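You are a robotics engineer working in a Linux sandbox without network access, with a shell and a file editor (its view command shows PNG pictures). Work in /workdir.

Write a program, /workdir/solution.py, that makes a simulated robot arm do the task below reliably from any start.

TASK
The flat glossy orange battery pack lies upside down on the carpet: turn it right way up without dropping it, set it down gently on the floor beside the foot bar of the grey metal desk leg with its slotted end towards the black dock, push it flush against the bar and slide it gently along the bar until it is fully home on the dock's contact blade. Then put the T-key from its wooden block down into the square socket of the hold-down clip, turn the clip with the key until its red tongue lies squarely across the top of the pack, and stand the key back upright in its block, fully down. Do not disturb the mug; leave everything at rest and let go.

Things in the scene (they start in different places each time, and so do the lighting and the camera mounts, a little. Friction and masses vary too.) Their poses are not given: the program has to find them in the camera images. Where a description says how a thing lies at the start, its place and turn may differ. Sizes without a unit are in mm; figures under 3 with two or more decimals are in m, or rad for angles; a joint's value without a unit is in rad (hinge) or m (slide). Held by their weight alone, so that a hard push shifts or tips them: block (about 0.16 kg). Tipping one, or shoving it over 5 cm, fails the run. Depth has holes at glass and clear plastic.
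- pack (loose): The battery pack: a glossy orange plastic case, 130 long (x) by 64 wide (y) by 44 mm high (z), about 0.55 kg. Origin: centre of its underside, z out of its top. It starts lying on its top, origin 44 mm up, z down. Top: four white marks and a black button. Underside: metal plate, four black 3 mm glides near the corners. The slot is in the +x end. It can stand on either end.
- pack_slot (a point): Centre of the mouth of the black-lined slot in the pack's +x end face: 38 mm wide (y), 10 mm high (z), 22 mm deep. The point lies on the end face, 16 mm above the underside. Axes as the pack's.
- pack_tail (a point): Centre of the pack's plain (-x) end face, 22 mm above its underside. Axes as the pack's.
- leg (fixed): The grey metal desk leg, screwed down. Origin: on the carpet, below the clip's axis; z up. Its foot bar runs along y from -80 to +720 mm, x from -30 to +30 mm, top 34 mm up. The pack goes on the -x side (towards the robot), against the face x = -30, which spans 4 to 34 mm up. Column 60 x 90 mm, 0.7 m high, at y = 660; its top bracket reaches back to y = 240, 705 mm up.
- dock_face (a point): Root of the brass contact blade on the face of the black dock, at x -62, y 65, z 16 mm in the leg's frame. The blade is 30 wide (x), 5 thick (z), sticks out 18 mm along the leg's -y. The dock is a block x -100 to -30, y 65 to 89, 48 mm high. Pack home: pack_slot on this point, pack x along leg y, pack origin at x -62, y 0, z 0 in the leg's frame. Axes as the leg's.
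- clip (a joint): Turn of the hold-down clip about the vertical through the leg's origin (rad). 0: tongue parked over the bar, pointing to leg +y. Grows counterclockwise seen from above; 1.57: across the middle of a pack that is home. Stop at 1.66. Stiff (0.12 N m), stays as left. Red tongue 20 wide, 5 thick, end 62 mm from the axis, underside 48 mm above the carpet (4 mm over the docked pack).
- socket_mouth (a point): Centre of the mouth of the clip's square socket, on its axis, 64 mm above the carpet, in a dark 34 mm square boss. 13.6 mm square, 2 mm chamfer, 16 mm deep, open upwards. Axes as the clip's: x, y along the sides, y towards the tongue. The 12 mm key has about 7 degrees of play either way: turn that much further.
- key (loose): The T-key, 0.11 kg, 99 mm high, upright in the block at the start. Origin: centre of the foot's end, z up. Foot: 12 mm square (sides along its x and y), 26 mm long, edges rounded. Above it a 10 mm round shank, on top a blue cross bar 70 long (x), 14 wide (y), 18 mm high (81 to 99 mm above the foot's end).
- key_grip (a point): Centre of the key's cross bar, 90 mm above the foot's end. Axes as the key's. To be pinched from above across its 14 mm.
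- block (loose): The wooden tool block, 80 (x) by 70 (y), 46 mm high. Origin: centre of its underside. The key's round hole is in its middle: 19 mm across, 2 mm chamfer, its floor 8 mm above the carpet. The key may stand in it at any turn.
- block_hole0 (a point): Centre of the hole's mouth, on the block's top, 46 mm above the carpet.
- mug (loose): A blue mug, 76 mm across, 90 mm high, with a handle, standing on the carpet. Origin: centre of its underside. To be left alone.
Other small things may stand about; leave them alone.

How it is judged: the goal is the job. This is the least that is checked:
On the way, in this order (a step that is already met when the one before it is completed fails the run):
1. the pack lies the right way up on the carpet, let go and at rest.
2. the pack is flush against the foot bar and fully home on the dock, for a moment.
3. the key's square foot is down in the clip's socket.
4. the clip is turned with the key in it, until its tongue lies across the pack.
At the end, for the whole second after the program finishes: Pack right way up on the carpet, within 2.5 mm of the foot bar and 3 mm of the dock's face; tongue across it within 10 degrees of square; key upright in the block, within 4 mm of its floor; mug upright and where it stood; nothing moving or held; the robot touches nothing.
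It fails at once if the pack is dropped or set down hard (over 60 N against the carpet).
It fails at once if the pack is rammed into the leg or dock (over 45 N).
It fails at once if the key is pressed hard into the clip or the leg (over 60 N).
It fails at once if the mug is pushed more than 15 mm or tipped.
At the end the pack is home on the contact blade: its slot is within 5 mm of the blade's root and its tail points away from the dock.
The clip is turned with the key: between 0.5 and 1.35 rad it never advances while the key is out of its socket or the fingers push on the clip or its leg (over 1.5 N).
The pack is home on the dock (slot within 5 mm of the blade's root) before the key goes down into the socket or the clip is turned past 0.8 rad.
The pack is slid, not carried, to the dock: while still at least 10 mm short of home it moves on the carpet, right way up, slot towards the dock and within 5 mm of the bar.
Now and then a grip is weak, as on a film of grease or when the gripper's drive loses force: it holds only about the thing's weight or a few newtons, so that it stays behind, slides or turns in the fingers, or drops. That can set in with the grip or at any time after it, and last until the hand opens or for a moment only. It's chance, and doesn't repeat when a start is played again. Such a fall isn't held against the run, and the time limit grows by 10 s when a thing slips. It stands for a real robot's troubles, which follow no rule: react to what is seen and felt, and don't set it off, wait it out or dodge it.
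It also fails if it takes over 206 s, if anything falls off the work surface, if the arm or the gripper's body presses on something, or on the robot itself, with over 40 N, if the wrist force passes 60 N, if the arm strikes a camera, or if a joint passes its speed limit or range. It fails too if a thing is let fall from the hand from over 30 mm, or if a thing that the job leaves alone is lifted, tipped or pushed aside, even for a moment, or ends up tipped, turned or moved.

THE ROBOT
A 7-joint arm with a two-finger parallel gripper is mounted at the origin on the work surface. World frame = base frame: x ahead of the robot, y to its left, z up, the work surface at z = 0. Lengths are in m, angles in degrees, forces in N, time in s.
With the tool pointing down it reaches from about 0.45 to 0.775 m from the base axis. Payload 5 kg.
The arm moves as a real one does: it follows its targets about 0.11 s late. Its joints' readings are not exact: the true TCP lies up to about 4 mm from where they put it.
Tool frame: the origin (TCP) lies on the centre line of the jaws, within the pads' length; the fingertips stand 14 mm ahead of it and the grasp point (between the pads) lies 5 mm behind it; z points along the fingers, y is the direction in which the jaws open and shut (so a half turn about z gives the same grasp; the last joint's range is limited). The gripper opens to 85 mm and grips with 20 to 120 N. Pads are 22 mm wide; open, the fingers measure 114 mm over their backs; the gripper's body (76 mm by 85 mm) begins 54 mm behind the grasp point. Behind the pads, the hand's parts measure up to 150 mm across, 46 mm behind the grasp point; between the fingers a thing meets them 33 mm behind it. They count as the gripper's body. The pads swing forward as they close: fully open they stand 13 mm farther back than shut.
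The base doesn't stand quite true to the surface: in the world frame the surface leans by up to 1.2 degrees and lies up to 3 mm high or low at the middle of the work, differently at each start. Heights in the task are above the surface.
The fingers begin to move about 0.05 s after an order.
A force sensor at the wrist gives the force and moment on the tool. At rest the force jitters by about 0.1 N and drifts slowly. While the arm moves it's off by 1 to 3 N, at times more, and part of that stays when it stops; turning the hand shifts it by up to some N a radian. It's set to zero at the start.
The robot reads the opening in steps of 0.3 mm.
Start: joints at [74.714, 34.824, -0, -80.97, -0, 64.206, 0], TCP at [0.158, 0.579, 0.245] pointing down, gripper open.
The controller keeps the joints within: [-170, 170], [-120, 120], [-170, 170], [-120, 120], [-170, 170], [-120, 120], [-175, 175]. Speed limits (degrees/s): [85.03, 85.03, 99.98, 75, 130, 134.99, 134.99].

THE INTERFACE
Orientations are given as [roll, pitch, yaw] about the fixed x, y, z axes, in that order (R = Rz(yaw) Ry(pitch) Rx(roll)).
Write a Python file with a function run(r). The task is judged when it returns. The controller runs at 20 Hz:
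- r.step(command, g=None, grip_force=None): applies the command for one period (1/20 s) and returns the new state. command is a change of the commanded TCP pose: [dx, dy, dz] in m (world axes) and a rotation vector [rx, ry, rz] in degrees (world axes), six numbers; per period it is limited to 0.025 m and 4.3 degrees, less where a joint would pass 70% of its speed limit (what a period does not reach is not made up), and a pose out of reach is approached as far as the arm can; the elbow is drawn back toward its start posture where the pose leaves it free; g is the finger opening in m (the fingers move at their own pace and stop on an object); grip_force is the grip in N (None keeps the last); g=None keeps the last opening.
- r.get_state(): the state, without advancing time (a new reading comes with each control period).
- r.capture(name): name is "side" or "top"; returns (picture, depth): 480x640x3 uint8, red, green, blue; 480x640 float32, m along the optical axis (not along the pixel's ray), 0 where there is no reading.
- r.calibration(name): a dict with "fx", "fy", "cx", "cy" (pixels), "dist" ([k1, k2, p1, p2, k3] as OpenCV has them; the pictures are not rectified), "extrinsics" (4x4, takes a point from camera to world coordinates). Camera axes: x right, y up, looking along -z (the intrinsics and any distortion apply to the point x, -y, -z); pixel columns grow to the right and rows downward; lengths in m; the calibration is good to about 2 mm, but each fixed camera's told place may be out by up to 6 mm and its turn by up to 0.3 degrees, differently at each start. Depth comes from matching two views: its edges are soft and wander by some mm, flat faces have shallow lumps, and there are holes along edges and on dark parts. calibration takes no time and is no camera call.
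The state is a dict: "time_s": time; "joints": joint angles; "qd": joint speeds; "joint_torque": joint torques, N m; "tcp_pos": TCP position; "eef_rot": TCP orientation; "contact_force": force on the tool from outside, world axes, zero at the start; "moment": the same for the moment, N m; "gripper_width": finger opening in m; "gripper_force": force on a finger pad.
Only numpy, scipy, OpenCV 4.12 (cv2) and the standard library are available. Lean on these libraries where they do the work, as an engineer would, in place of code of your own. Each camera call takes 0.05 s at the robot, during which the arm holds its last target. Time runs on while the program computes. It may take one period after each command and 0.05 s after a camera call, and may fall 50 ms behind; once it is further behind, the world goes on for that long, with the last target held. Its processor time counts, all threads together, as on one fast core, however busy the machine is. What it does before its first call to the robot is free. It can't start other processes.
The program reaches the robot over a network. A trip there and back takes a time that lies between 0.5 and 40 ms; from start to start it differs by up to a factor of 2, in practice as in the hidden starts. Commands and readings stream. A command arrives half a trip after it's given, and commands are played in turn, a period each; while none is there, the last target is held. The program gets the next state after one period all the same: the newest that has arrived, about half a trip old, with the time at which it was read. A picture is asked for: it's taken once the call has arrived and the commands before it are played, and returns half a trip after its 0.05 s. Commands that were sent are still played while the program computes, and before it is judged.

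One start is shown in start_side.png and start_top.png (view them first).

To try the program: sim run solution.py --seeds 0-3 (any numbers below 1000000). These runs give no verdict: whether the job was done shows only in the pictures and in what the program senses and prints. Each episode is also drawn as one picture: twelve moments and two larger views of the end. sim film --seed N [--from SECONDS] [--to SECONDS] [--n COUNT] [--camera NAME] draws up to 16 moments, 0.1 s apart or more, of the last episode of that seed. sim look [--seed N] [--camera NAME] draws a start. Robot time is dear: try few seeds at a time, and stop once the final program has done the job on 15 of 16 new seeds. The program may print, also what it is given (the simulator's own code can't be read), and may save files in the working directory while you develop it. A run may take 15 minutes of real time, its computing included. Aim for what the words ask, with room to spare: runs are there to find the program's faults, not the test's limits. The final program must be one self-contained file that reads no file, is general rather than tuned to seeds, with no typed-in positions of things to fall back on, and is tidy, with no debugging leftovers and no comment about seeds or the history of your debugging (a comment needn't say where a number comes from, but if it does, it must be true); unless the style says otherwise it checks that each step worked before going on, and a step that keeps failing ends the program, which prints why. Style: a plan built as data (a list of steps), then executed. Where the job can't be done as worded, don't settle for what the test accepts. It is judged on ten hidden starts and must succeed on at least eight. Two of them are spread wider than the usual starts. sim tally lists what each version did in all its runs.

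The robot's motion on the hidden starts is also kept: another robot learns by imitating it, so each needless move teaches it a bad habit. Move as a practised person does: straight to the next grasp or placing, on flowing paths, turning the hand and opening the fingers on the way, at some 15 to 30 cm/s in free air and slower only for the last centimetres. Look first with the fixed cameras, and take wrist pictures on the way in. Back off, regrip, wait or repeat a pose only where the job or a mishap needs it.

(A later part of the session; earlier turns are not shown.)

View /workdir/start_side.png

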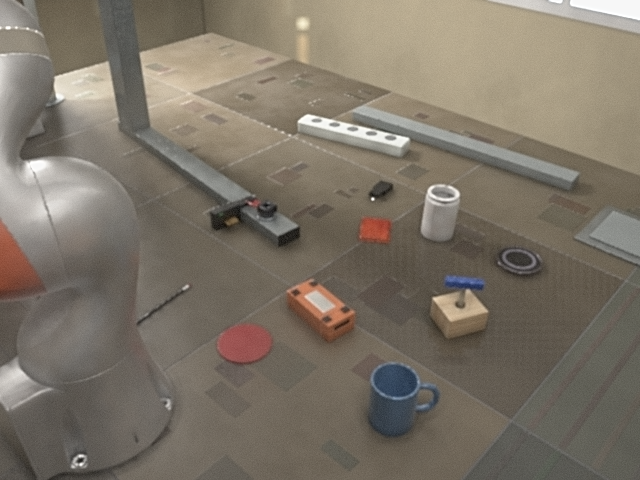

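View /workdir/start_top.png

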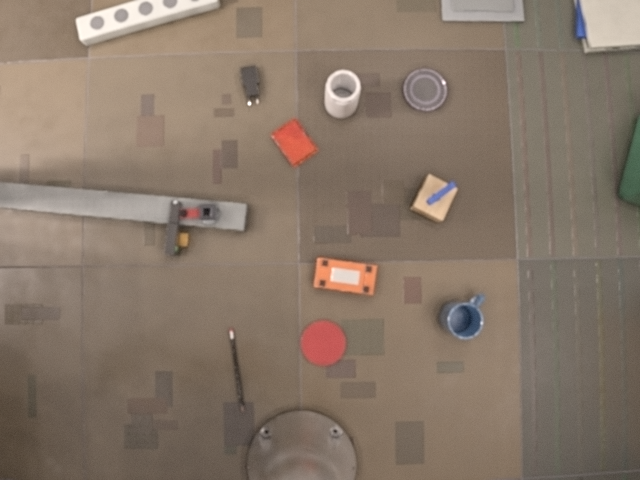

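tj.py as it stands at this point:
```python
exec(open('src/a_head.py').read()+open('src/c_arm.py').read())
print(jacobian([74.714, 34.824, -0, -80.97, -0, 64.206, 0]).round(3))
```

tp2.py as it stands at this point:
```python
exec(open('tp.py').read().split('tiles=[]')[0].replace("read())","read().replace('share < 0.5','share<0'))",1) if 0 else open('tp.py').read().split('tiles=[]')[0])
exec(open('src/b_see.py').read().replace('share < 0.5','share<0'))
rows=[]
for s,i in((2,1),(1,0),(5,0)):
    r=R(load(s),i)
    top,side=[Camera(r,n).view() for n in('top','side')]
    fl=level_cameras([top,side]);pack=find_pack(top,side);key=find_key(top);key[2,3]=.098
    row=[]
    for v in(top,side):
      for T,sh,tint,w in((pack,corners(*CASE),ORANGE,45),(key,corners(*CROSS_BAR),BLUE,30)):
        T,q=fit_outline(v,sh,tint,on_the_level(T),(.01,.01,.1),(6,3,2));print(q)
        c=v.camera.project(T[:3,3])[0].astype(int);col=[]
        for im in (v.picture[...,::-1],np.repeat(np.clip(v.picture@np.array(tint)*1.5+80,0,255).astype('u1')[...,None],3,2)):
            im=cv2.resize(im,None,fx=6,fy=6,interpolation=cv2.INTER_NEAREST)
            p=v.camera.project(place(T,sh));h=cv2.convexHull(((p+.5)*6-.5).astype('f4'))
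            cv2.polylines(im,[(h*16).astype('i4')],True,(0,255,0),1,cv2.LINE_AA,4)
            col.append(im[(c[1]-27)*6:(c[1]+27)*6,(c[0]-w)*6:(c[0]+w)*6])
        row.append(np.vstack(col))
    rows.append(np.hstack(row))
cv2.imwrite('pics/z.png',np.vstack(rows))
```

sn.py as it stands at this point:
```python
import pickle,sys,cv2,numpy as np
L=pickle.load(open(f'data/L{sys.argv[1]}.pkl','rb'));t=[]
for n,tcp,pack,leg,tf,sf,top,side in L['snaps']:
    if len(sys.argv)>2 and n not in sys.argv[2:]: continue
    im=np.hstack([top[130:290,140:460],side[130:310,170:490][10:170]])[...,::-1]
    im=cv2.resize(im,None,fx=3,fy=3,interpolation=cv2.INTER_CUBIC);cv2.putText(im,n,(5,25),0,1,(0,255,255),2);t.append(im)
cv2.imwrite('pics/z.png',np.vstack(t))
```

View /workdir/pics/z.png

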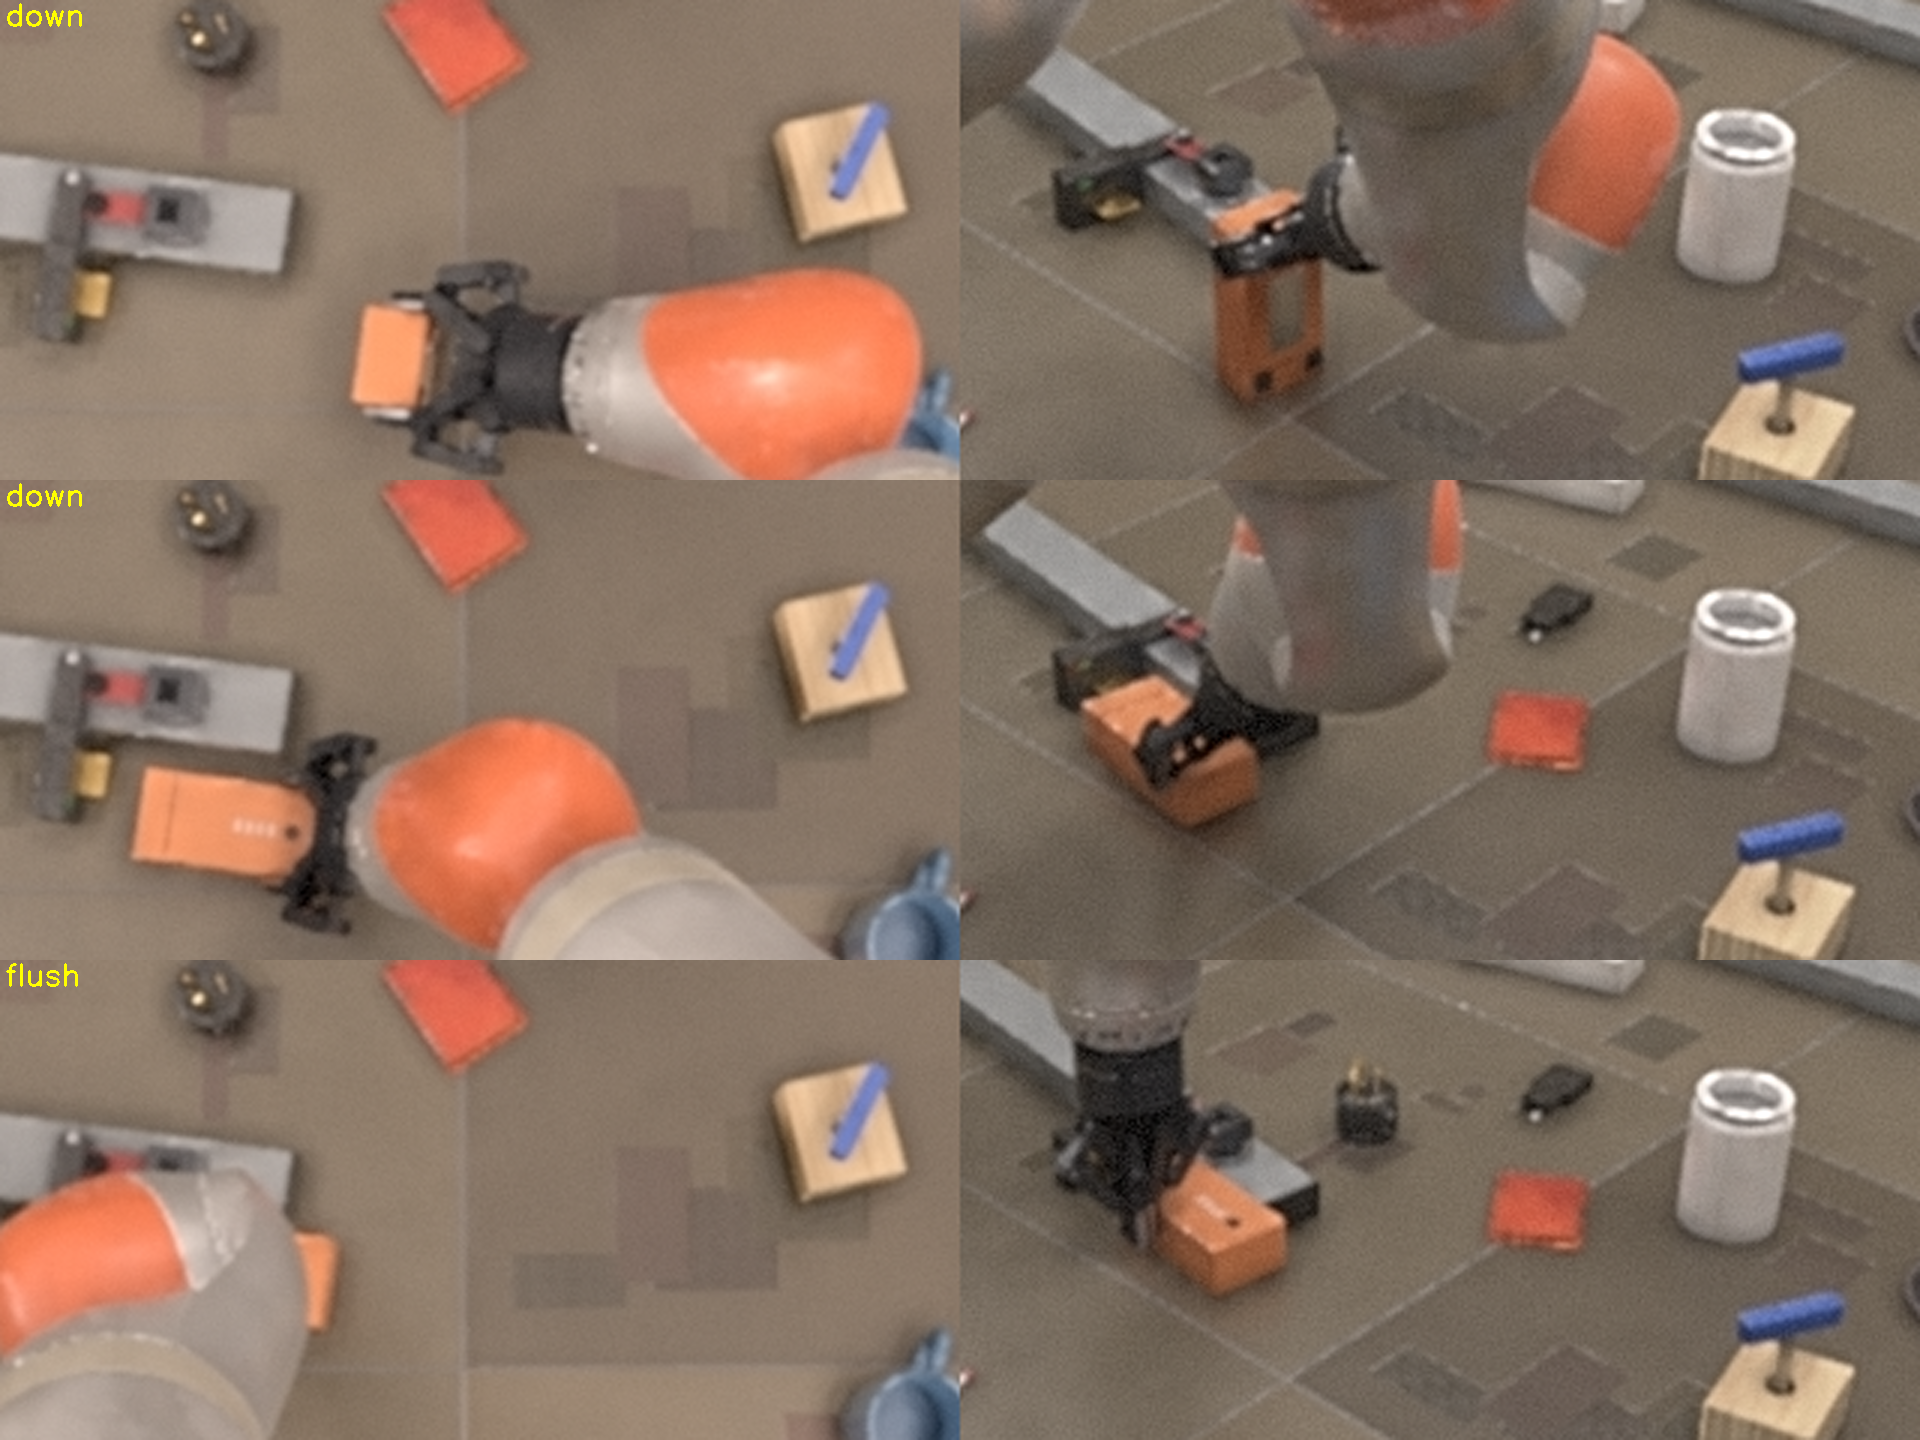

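```bash
cd /workdir; cat > an.py <<'E'
import pickle,sys
exec(open('src/a_head.py').read()+open('src/c_arm.py').read())
np.set_printoptions(precision=2,suppress=True,linewidth=220)
L=pickle.load(open('data/L0.pkl','rb'))
R=Rotation.from_euler('xyz',L['s0']['eef_rot'],degrees=True);lim=np.array([85,85,100,75,130,135,135])
for i,(st,c,g,cum) in enumerate(L['steps']):
    R=Rotation.from_rotvec(c[3:],degrees=True)*R
    Rm=Rotation.from_euler('xyz',st['eef_rot'],degrees=True)
    if i%6==0: print('%.2f'%st['time_s'],st['joints'].round(0),st['qd']/lim,(R*Rm.inv()).as_rotvec(degrees=True))
E
python3 an.py
```

```text
0.31 [ 75.  35.  -0. -81.   0.  64.   0.] [-0. -0. -0.  0.  0.  0.  0.] [-0.02  0.    0.01]
0.61 [ 73.  34.  -0. -83.  -0.  64.  -2.] [-0.15 -0.08 -0.02 -0.22 -0.01 -0.   -0.13] [-1.45  0.23  0.51]
0.91 [ 68.  32.  -1. -89.  -1.  64.  -9.] [-0.22 -0.07 -0.04 -0.25 -0.03  0.   -0.19] [-1.7   0.29  0.64]
1.21 [ 63.  31.  -2. -93.  -2.  64. -17.] [-0.22 -0.02 -0.06 -0.18 -0.05  0.   -0.19] [-1.7   0.29  0.64]
1.51 [ 57.  31.  -4. -97.  -5.  64. -24.] [-0.22  0.02 -0.07 -0.11 -0.08 -0.01 -0.18] [-1.7   0.29  0.64]
1.81 [ 51.  32.  -7. -98.  -8.  64. -32.] [-0.22  0.07 -0.08 -0.04 -0.09 -0.02 -0.18] [-1.7   0.29  0.65]
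2.11 [ 46.  34.  -9. -98. -12.  63. -39.] [-0.22  0.11 -0.08  0.03 -0.1  -0.03 -0.16] [-1.7   0.28  0.65]
2.41 [ 40.  38. -12. -97. -16.  62. -45.] [-0.21  0.15 -0.08  0.1  -0.1  -0.03 -0.15] [-1.71  0.29  0.65]
2.71 [ 35.  42. -14. -94. -20.  60. -51.] [-0.21  0.19 -0.08  0.17 -0.1  -0.04 -0.14] [-1.71  0.29  0.65]
3.01 [ 30.  47. -16. -90. -23.  58. -55.] [-0.14  0.17 -0.05  0.07 -0.05 -0.09 -0.05] [-0.51  0.1   0.21]
3.31 [ 28.  51. -17. -91. -24.  53. -56.] [-0.08  0.14 -0.02 -0.05 -0.02 -0.13  0.01] [-0.  0.  0.]
3.61 [ 26.  54. -18. -92. -25.  49. -55.] [-0.05  0.09 -0.01 -0.01 -0.01 -0.08  0.01] [ 0.01 -0.02  0.  ]
3.91 [ 25.  56. -18. -92. -25.  47. -55.] [-0.03  0.06 -0.01 -0.   -0.01 -0.05  0.  ] [-0. -0.  0.]
4.21 [ 25.  57. -18. -92. -25.  45. -55.] [-0.02  0.04 -0.01  0.   -0.   -0.03  0.  ] [ 0.   -0.01  0.01]
4.51 [ 24.  57. -18. -92. -25.  45. -55.] [ 0.  0. -0.  0.  0. -0. -0.] [-0.   -0.01 -0.  ]
4.81 [ 25.  57. -18. -92. -25.  45. -55.] [ 0. -0. -0. -0.  0. -0. -0.] [ 0.01 -0.    0.  ]
5.11 [ 24.  56. -18. -93. -25.  45. -56.] [-0.09 -0.18  0.06 -0.09  0.04 -0.01 -0.08] [ 2.95 -0.29 -0.21]
5.41 [ 15.  46. -10. -98. -18.  41. -66.] [-0.64 -0.45  0.44 -0.27  0.31 -0.11 -0.39] [ 8.29 -0.88 -0.46]
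5.71 [  -3.   39.    3. -102.   -5.   39.  -82.] [-0.64 -0.15  0.41 -0.14  0.34 -0.02 -0.39] [ 6.4  -0.69 -0.35]
6.01 [ -18.   37.   15. -104.    8.   39.  -97.] [-0.58  0.03  0.36 -0.08  0.31  0.03 -0.36] [ 5.91 -0.62 -0.35]
6.31 [ -32.   40.   24. -106.   19.   41. -112.] [-0.53  0.19  0.31 -0.05  0.27  0.07 -0.34] [ 6.49 -0.66 -0.41]
6.61 [ -45.   48.   33. -107.   29.   45. -125.] [-0.47  0.44  0.23 -0.    0.21  0.13 -0.34] [ 7.4  -0.75 -0.49]
6.91 [ -51.   55.   36. -106.   33.   48. -133.] [-0.01  0.05 -0.01  0.01  0.03  0.01 -0.04] [ 0.44 -0.08  0.  ]
7.21 [ -50.   55.   35. -106.   34.   48. -134.] [ 0.02  0.01 -0.02  0.    0.01 -0.   -0.02] [ 0.19 -0.02 -0.  ]
7.51 [ -50.   55.   35. -106.   34.   48. -134.] [ 0.02  0.   -0.02  0.01  0.02  0.01 -0.02] [ 0.11 -0.   -0.05]
7.96 [ -50.   55.   34. -106.   35.   48. -135.] [ 0.01 -0.01 -0.01 -0.    0.01  0.   -0.01] [ 0.16 -0.02 -0.02]
8.26 [ -49.   55.   34. -106.   35.   48. -135.] [ 0.02 -0.01 -0.02 -0.    0.01  0.   -0.  ] [-0.33  0.05 -0.02]
8.56 [ -45.   49.   31. -108.   34.   45. -130.] [ 0.47 -0.51 -0.21 -0.16 -0.13 -0.18  0.32] [-7.84  0.95  0.03]
8.86 [ -28.   37.   22. -110.   25.   39. -112.] [ 0.7  -0.32 -0.37 -0.02 -0.3  -0.08  0.47] [-7.37  0.83 -0.05]
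9.16 [ -11.   32.   11. -110.   12.   38.  -94.] [ 0.63 -0.1  -0.35  0.06 -0.32  0.03  0.43] [-6.01  0.68 -0.02]
9.46 [   4.   32.    1. -108.    0.   41.  -77.] [ 0.57  0.05 -0.3   0.11 -0.3   0.09  0.39] [-6.07  0.7   0.01]
9.76 [  18.   35.   -7. -104.  -11.   46.  -62.] [ 0.53  0.21 -0.25  0.19 -0.27  0.18  0.35] [-7.12  0.82  0.06]
10.06 [ 31.  43. -14. -99. -21.  56. -49.] [ 0.47  0.43 -0.2   0.34 -0.22  0.32  0.3 ] [-9.39  1.11  0.12]
10.36 [ 40.  54. -18. -91. -27.  69. -40.] [ 0.18  0.32 -0.08  0.25 -0.07  0.22  0.09] [-4.22  0.46  0.04]
10.66 [ 41.  57. -19. -89. -28.  72. -39.] [ 0.  0. -0.  0. -0.  0.  0.] [-0.79  0.06  0.03]
10.96 [ 41.  57. -19. -89. -28.  72. -39.] [ 0. -0. -0. -0.  0. -0. -0.] [-0.78  0.08  0.04]
11.26 [ 41.  56. -19. -89. -27.  72. -40.] [-0.04 -0.17  0.02 -0.09  0.02 -0.04 -0.05] [ 2.43 -0.42 -0.  ]
11.56 [ 36.  46. -16. -95. -23.  63. -45.] [-0.37 -0.43  0.18 -0.32  0.2  -0.34 -0.21] [ 7.82 -1.26 -0.03]
11.86 [  23.   38.   -8. -102.  -13.   49.  -57.] [-0.62 -0.21  0.33 -0.28  0.34 -0.35 -0.39] [ 7.86 -1.34 -0.08]
12.16 [   6.   36.    4. -107.    1.   37.  -74.] [-0.7   0.06  0.44 -0.16  0.34 -0.22 -0.44] [ 6.27 -1.11 -0.13]
12.46 [ -11.   40.   17. -109.   13.   30.  -91.] [-0.61  0.25  0.43 -0.06  0.23 -0.12 -0.37] [ 5.12 -0.89 -0.13]
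12.76 [ -26.   49.   29. -109.   19.   26. -106.] [-0.55  0.45  0.39  0.03  0.12 -0.07 -0.33] [ 4.65 -0.79 -0.16]
13.06 [ -32.   55.   34. -109.   21.   25. -111.] [-0.01  0.03  0.    0.01  0.01 -0.01 -0.02] [ 0.06 -0.1  -0.04]
13.36 [ -32.   55.   34. -109.   21.   25. -112.] [-0.01 -0.01 -0.   -0.01  0.01  0.01 -0.01] [-0.01 -0.06 -0.07]
13.81 [ -32.   55.   34. -109.   21.   25. -112.] [ 0. -0. -0.  0.  0.  0. -0.] [ 0.   -0.06 -0.07]
14.11 [ -32.   55.   33. -109.   22.   25. -112.] [-0.02 -0.04  0.   -0.01  0.    0.02 -0.  ] [-0.   -0.07 -0.07]
14.41 [ -34.   51.   34. -110.   22.   28. -112.] [-0.09 -0.23 -0.01 -0.05  0.    0.12  0.02] [-0.95  0.07 -0.06]
14.71 [ -25.   42.   28. -112.   20.   29. -103.] [ 0.68 -0.33 -0.33 -0.11 -0.12 -0.05  0.37] [-4.59  0.47 -0.04]
15.01 [  -8.   37.   17. -113.   14.   28.  -88.] [ 0.64 -0.14 -0.34  0.01 -0.16  0.03  0.36] [-3.6   0.35 -0.05]
15.31 [   8.   35.    8. -112.    7.   31.  -74.] [ 0.61 -0.02 -0.31  0.08 -0.18  0.08  0.35] [-3.67  0.37 -0.02]
15.61 [  20.   37.    1. -110.    1.   32.  -62.] [ 0.15  0.21 -0.07  0.04 -0.04 -0.09  0.09] [-0.48 -0.01 -0.08]
15.91 [  21.   42.    0. -109.    1.   29.  -62.] [-0.02  0.08  0.    0.07 -0.   -0.01 -0.01] [ 0.   -0.11 -0.03]
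16.21 [  20.   43.    0. -108.    1.   30.  -62.] [-0.03  0.03  0.    0.08 -0.    0.03 -0.01] [ 0.   -0.11 -0.03]
16.51 [  20.   43.    0. -106.    1.   31.  -63.] [-0.02  0.02  0.    0.06 -0.    0.02 -0.01] [-0.   -0.11 -0.02]
16.81 [  19.   44.    1. -105.    1.   31.  -63.] [-0.01  0.01  0.    0.02 -0.    0.01 -0.  ] [ 0.   -0.11 -0.02]
17.11 [  19.   44.    1. -105.    1.   32.  -63.] [-0.01  0.01  0.    0.02 -0.    0.01 -0.  ] [ 0.   -0.11 -0.03]
17.41 [  19.   44.    1. -104.    1.   32.  -63.] [-0.01  0.01  0.    0.02 -0.    0.01 -0.  ] [ 0.   -0.12 -0.03]
17.71 [  19.   44.    1. -104.    1.   32.  -64.] [-0.01  0.01  0.    0.02 -0.    0.01 -0.  ] [ 0.04 -0.25 -0.04]
18.16 [  19.   44.    1. -104.    1.   32.  -64.] [-0.   -0.   -0.   -0.01 -0.   -0.    0.  ] [-0.01 -0.09 -0.03]
```

```bash
cd /workdir; cat > tf.py <<'E'
import pickle,sys
exec(open('src/a_head.py').read()+open('src/b_see.py').read())
np.set_printoptions(precision=1,suppress=True,linewidth=220)
L=pickle.load(open('data/L0.pkl','rb'))
class R:
    def calibration(s,n): return L['cal_'+n]
tiles=[];M=[]
for n,tcp,pack,leg,tf,sf,top,side in L['snaps']:
    ct,cs=Camera(R(),'top'),Camera(R(),'side');ct.frame=tf;cs.frame=sf
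    vt,vs=View(ct,top,None),View(cs,side,None)
    if n!='down':continue
    rest=pack.copy();rest[2,3]=resting_height(pack[:3,:3])
    p,sh=fit_outline(vt,corners(*CASE),ORANGE,on_the_level(rest),(.01,.01,.03),(6,3,2))
    print('top',(p[:3,3]-pack[:3,3])*1e3,np.degrees(rotation_between(pack,p)),sh)
    j=tcp[:3,1]
    for a0 in(-10,0,10):
      st=pose(about(j,deg(a0))@rest[:3,:3],rest[:3,3])
      q,sh=fit_outline(vs,corners(*CASE),ORANGE,lambda x:pose(about(j,x[2])@st[:3,:3],st[:3,3]+x[0]*np.cross(j,UP)+x[1]*UP),(.01,.01,.2),(7,4,2))
      print('side',(q[:3,3]-pack[:3,3])*1e3,np.degrees(rotation_between(pack,q)),sh)
    if abs(pack[2,2])>.5:
        x,y=np.meshgrid(np.arange(-75,75,.25)/1e3,np.arange(-40,40,.25)/1e3)
        M=vt.colours(ct.project(place(p,np.stack([x,y,x*0+.022],-1).reshape(-1,3)))).reshape(*x.shape,3)[...,::-1].astype('u1')
        print(M[140:180,::4,2].mean(0).round()[10:140]); k=cv2.blur(M[...,2],(9,9))[100:220,70:200];print(np.array(np.unravel_index(k.argmin(),k.shape))/4+[-15,-57.5])
    row=[]
    for v,T in((vt,p),(vs,q)):
        im=cv2.resize(v.picture[...,::-1],None,fx=5,fy=5,interpolation=cv2.INTER_CUBIC)
        px=v.camera.project(place(T,corners(*CASE)));h=cv2.convexHull(((px+.5)*5-.5).astype('f4'))
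        cv2.polylines(im,[(h*16).astype('i4')],True,(0,255,0),1,cv2.LINE_AA,4);c=px.mean(0).astype(int)*5
        row.append(im[c[1]-220:c[1]+220,c[0]-300:c[0]+300])
    tiles.append(np.hstack(row))
tiles.append(np.hstack([M,M*0]))
cv2.imwrite('pics/z.png',np.vstack(tiles))
E
python3 tf.py
```

View /workdir/pics/z.png

```text
top [ 4.4  0.9 -5.3] [ 0.   0.  -0.2] 0.859375
side [-0.6 -4.1 -6.5] [-0.8  0.1 -0. ] 0.7327586206896551
side [-0.5 -3.9 -6.7] [-0.8  0.1 -0. ] 0.7327586206896551
side [-0.5 -4.  -6.7] [-0.8  0.1 -0. ] 0.7327586206896551
top [ 2.3 -1.6 -9.1] [-0.  -0.  -0.6] 0.7207207207207207
side [-0.6 -4.6 -9.1] [-0.5  0.1  0. ] 0.5959595959595959
side [-0.6 -4.5 -8.3] [-1.4  0.2  0. ] 0.6060606060606061
side [-0.6 -4.1 -8.7] [-1.4  0.2  0. ] 0.6161616161616161
[ 58.  65.  75.  93. 112. 132. 151. 162. 171. 175. 177. 176. 173. 168. 161. 152. 144. 135. 130. 127. 128. 132. 140. 152. 164. 178. 189. 198. 205. 211. 217. 223. 230. 236. 240. 239. 237. 234. 231. 230. 233. 237. 239.
 241. 239. 237. 236. 237. 240. 244. 246. 246. 244. 240. 238. 239. 242. 246. 250. 251. 249. 246. 242. 239. 237. 237. 238. 238. 239. 239. 240. 240. 241. 241. 242. 242. 242. 243. 243. 243. 243. 243. 243. 244. 244. 244.
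 245. 245. 245. 244. 244. 244. 245. 245. 245. 245. 245. 246. 246. 246. 246. 245. 244. 243. 241. 236. 232. 229. 229. 233. 238. 241. 243. 245. 246. 247. 246. 246. 246. 246. 246. 247. 246. 246. 244. 243. 241. 235. 226.
 212.]
[ 14.8 -57.5]
```

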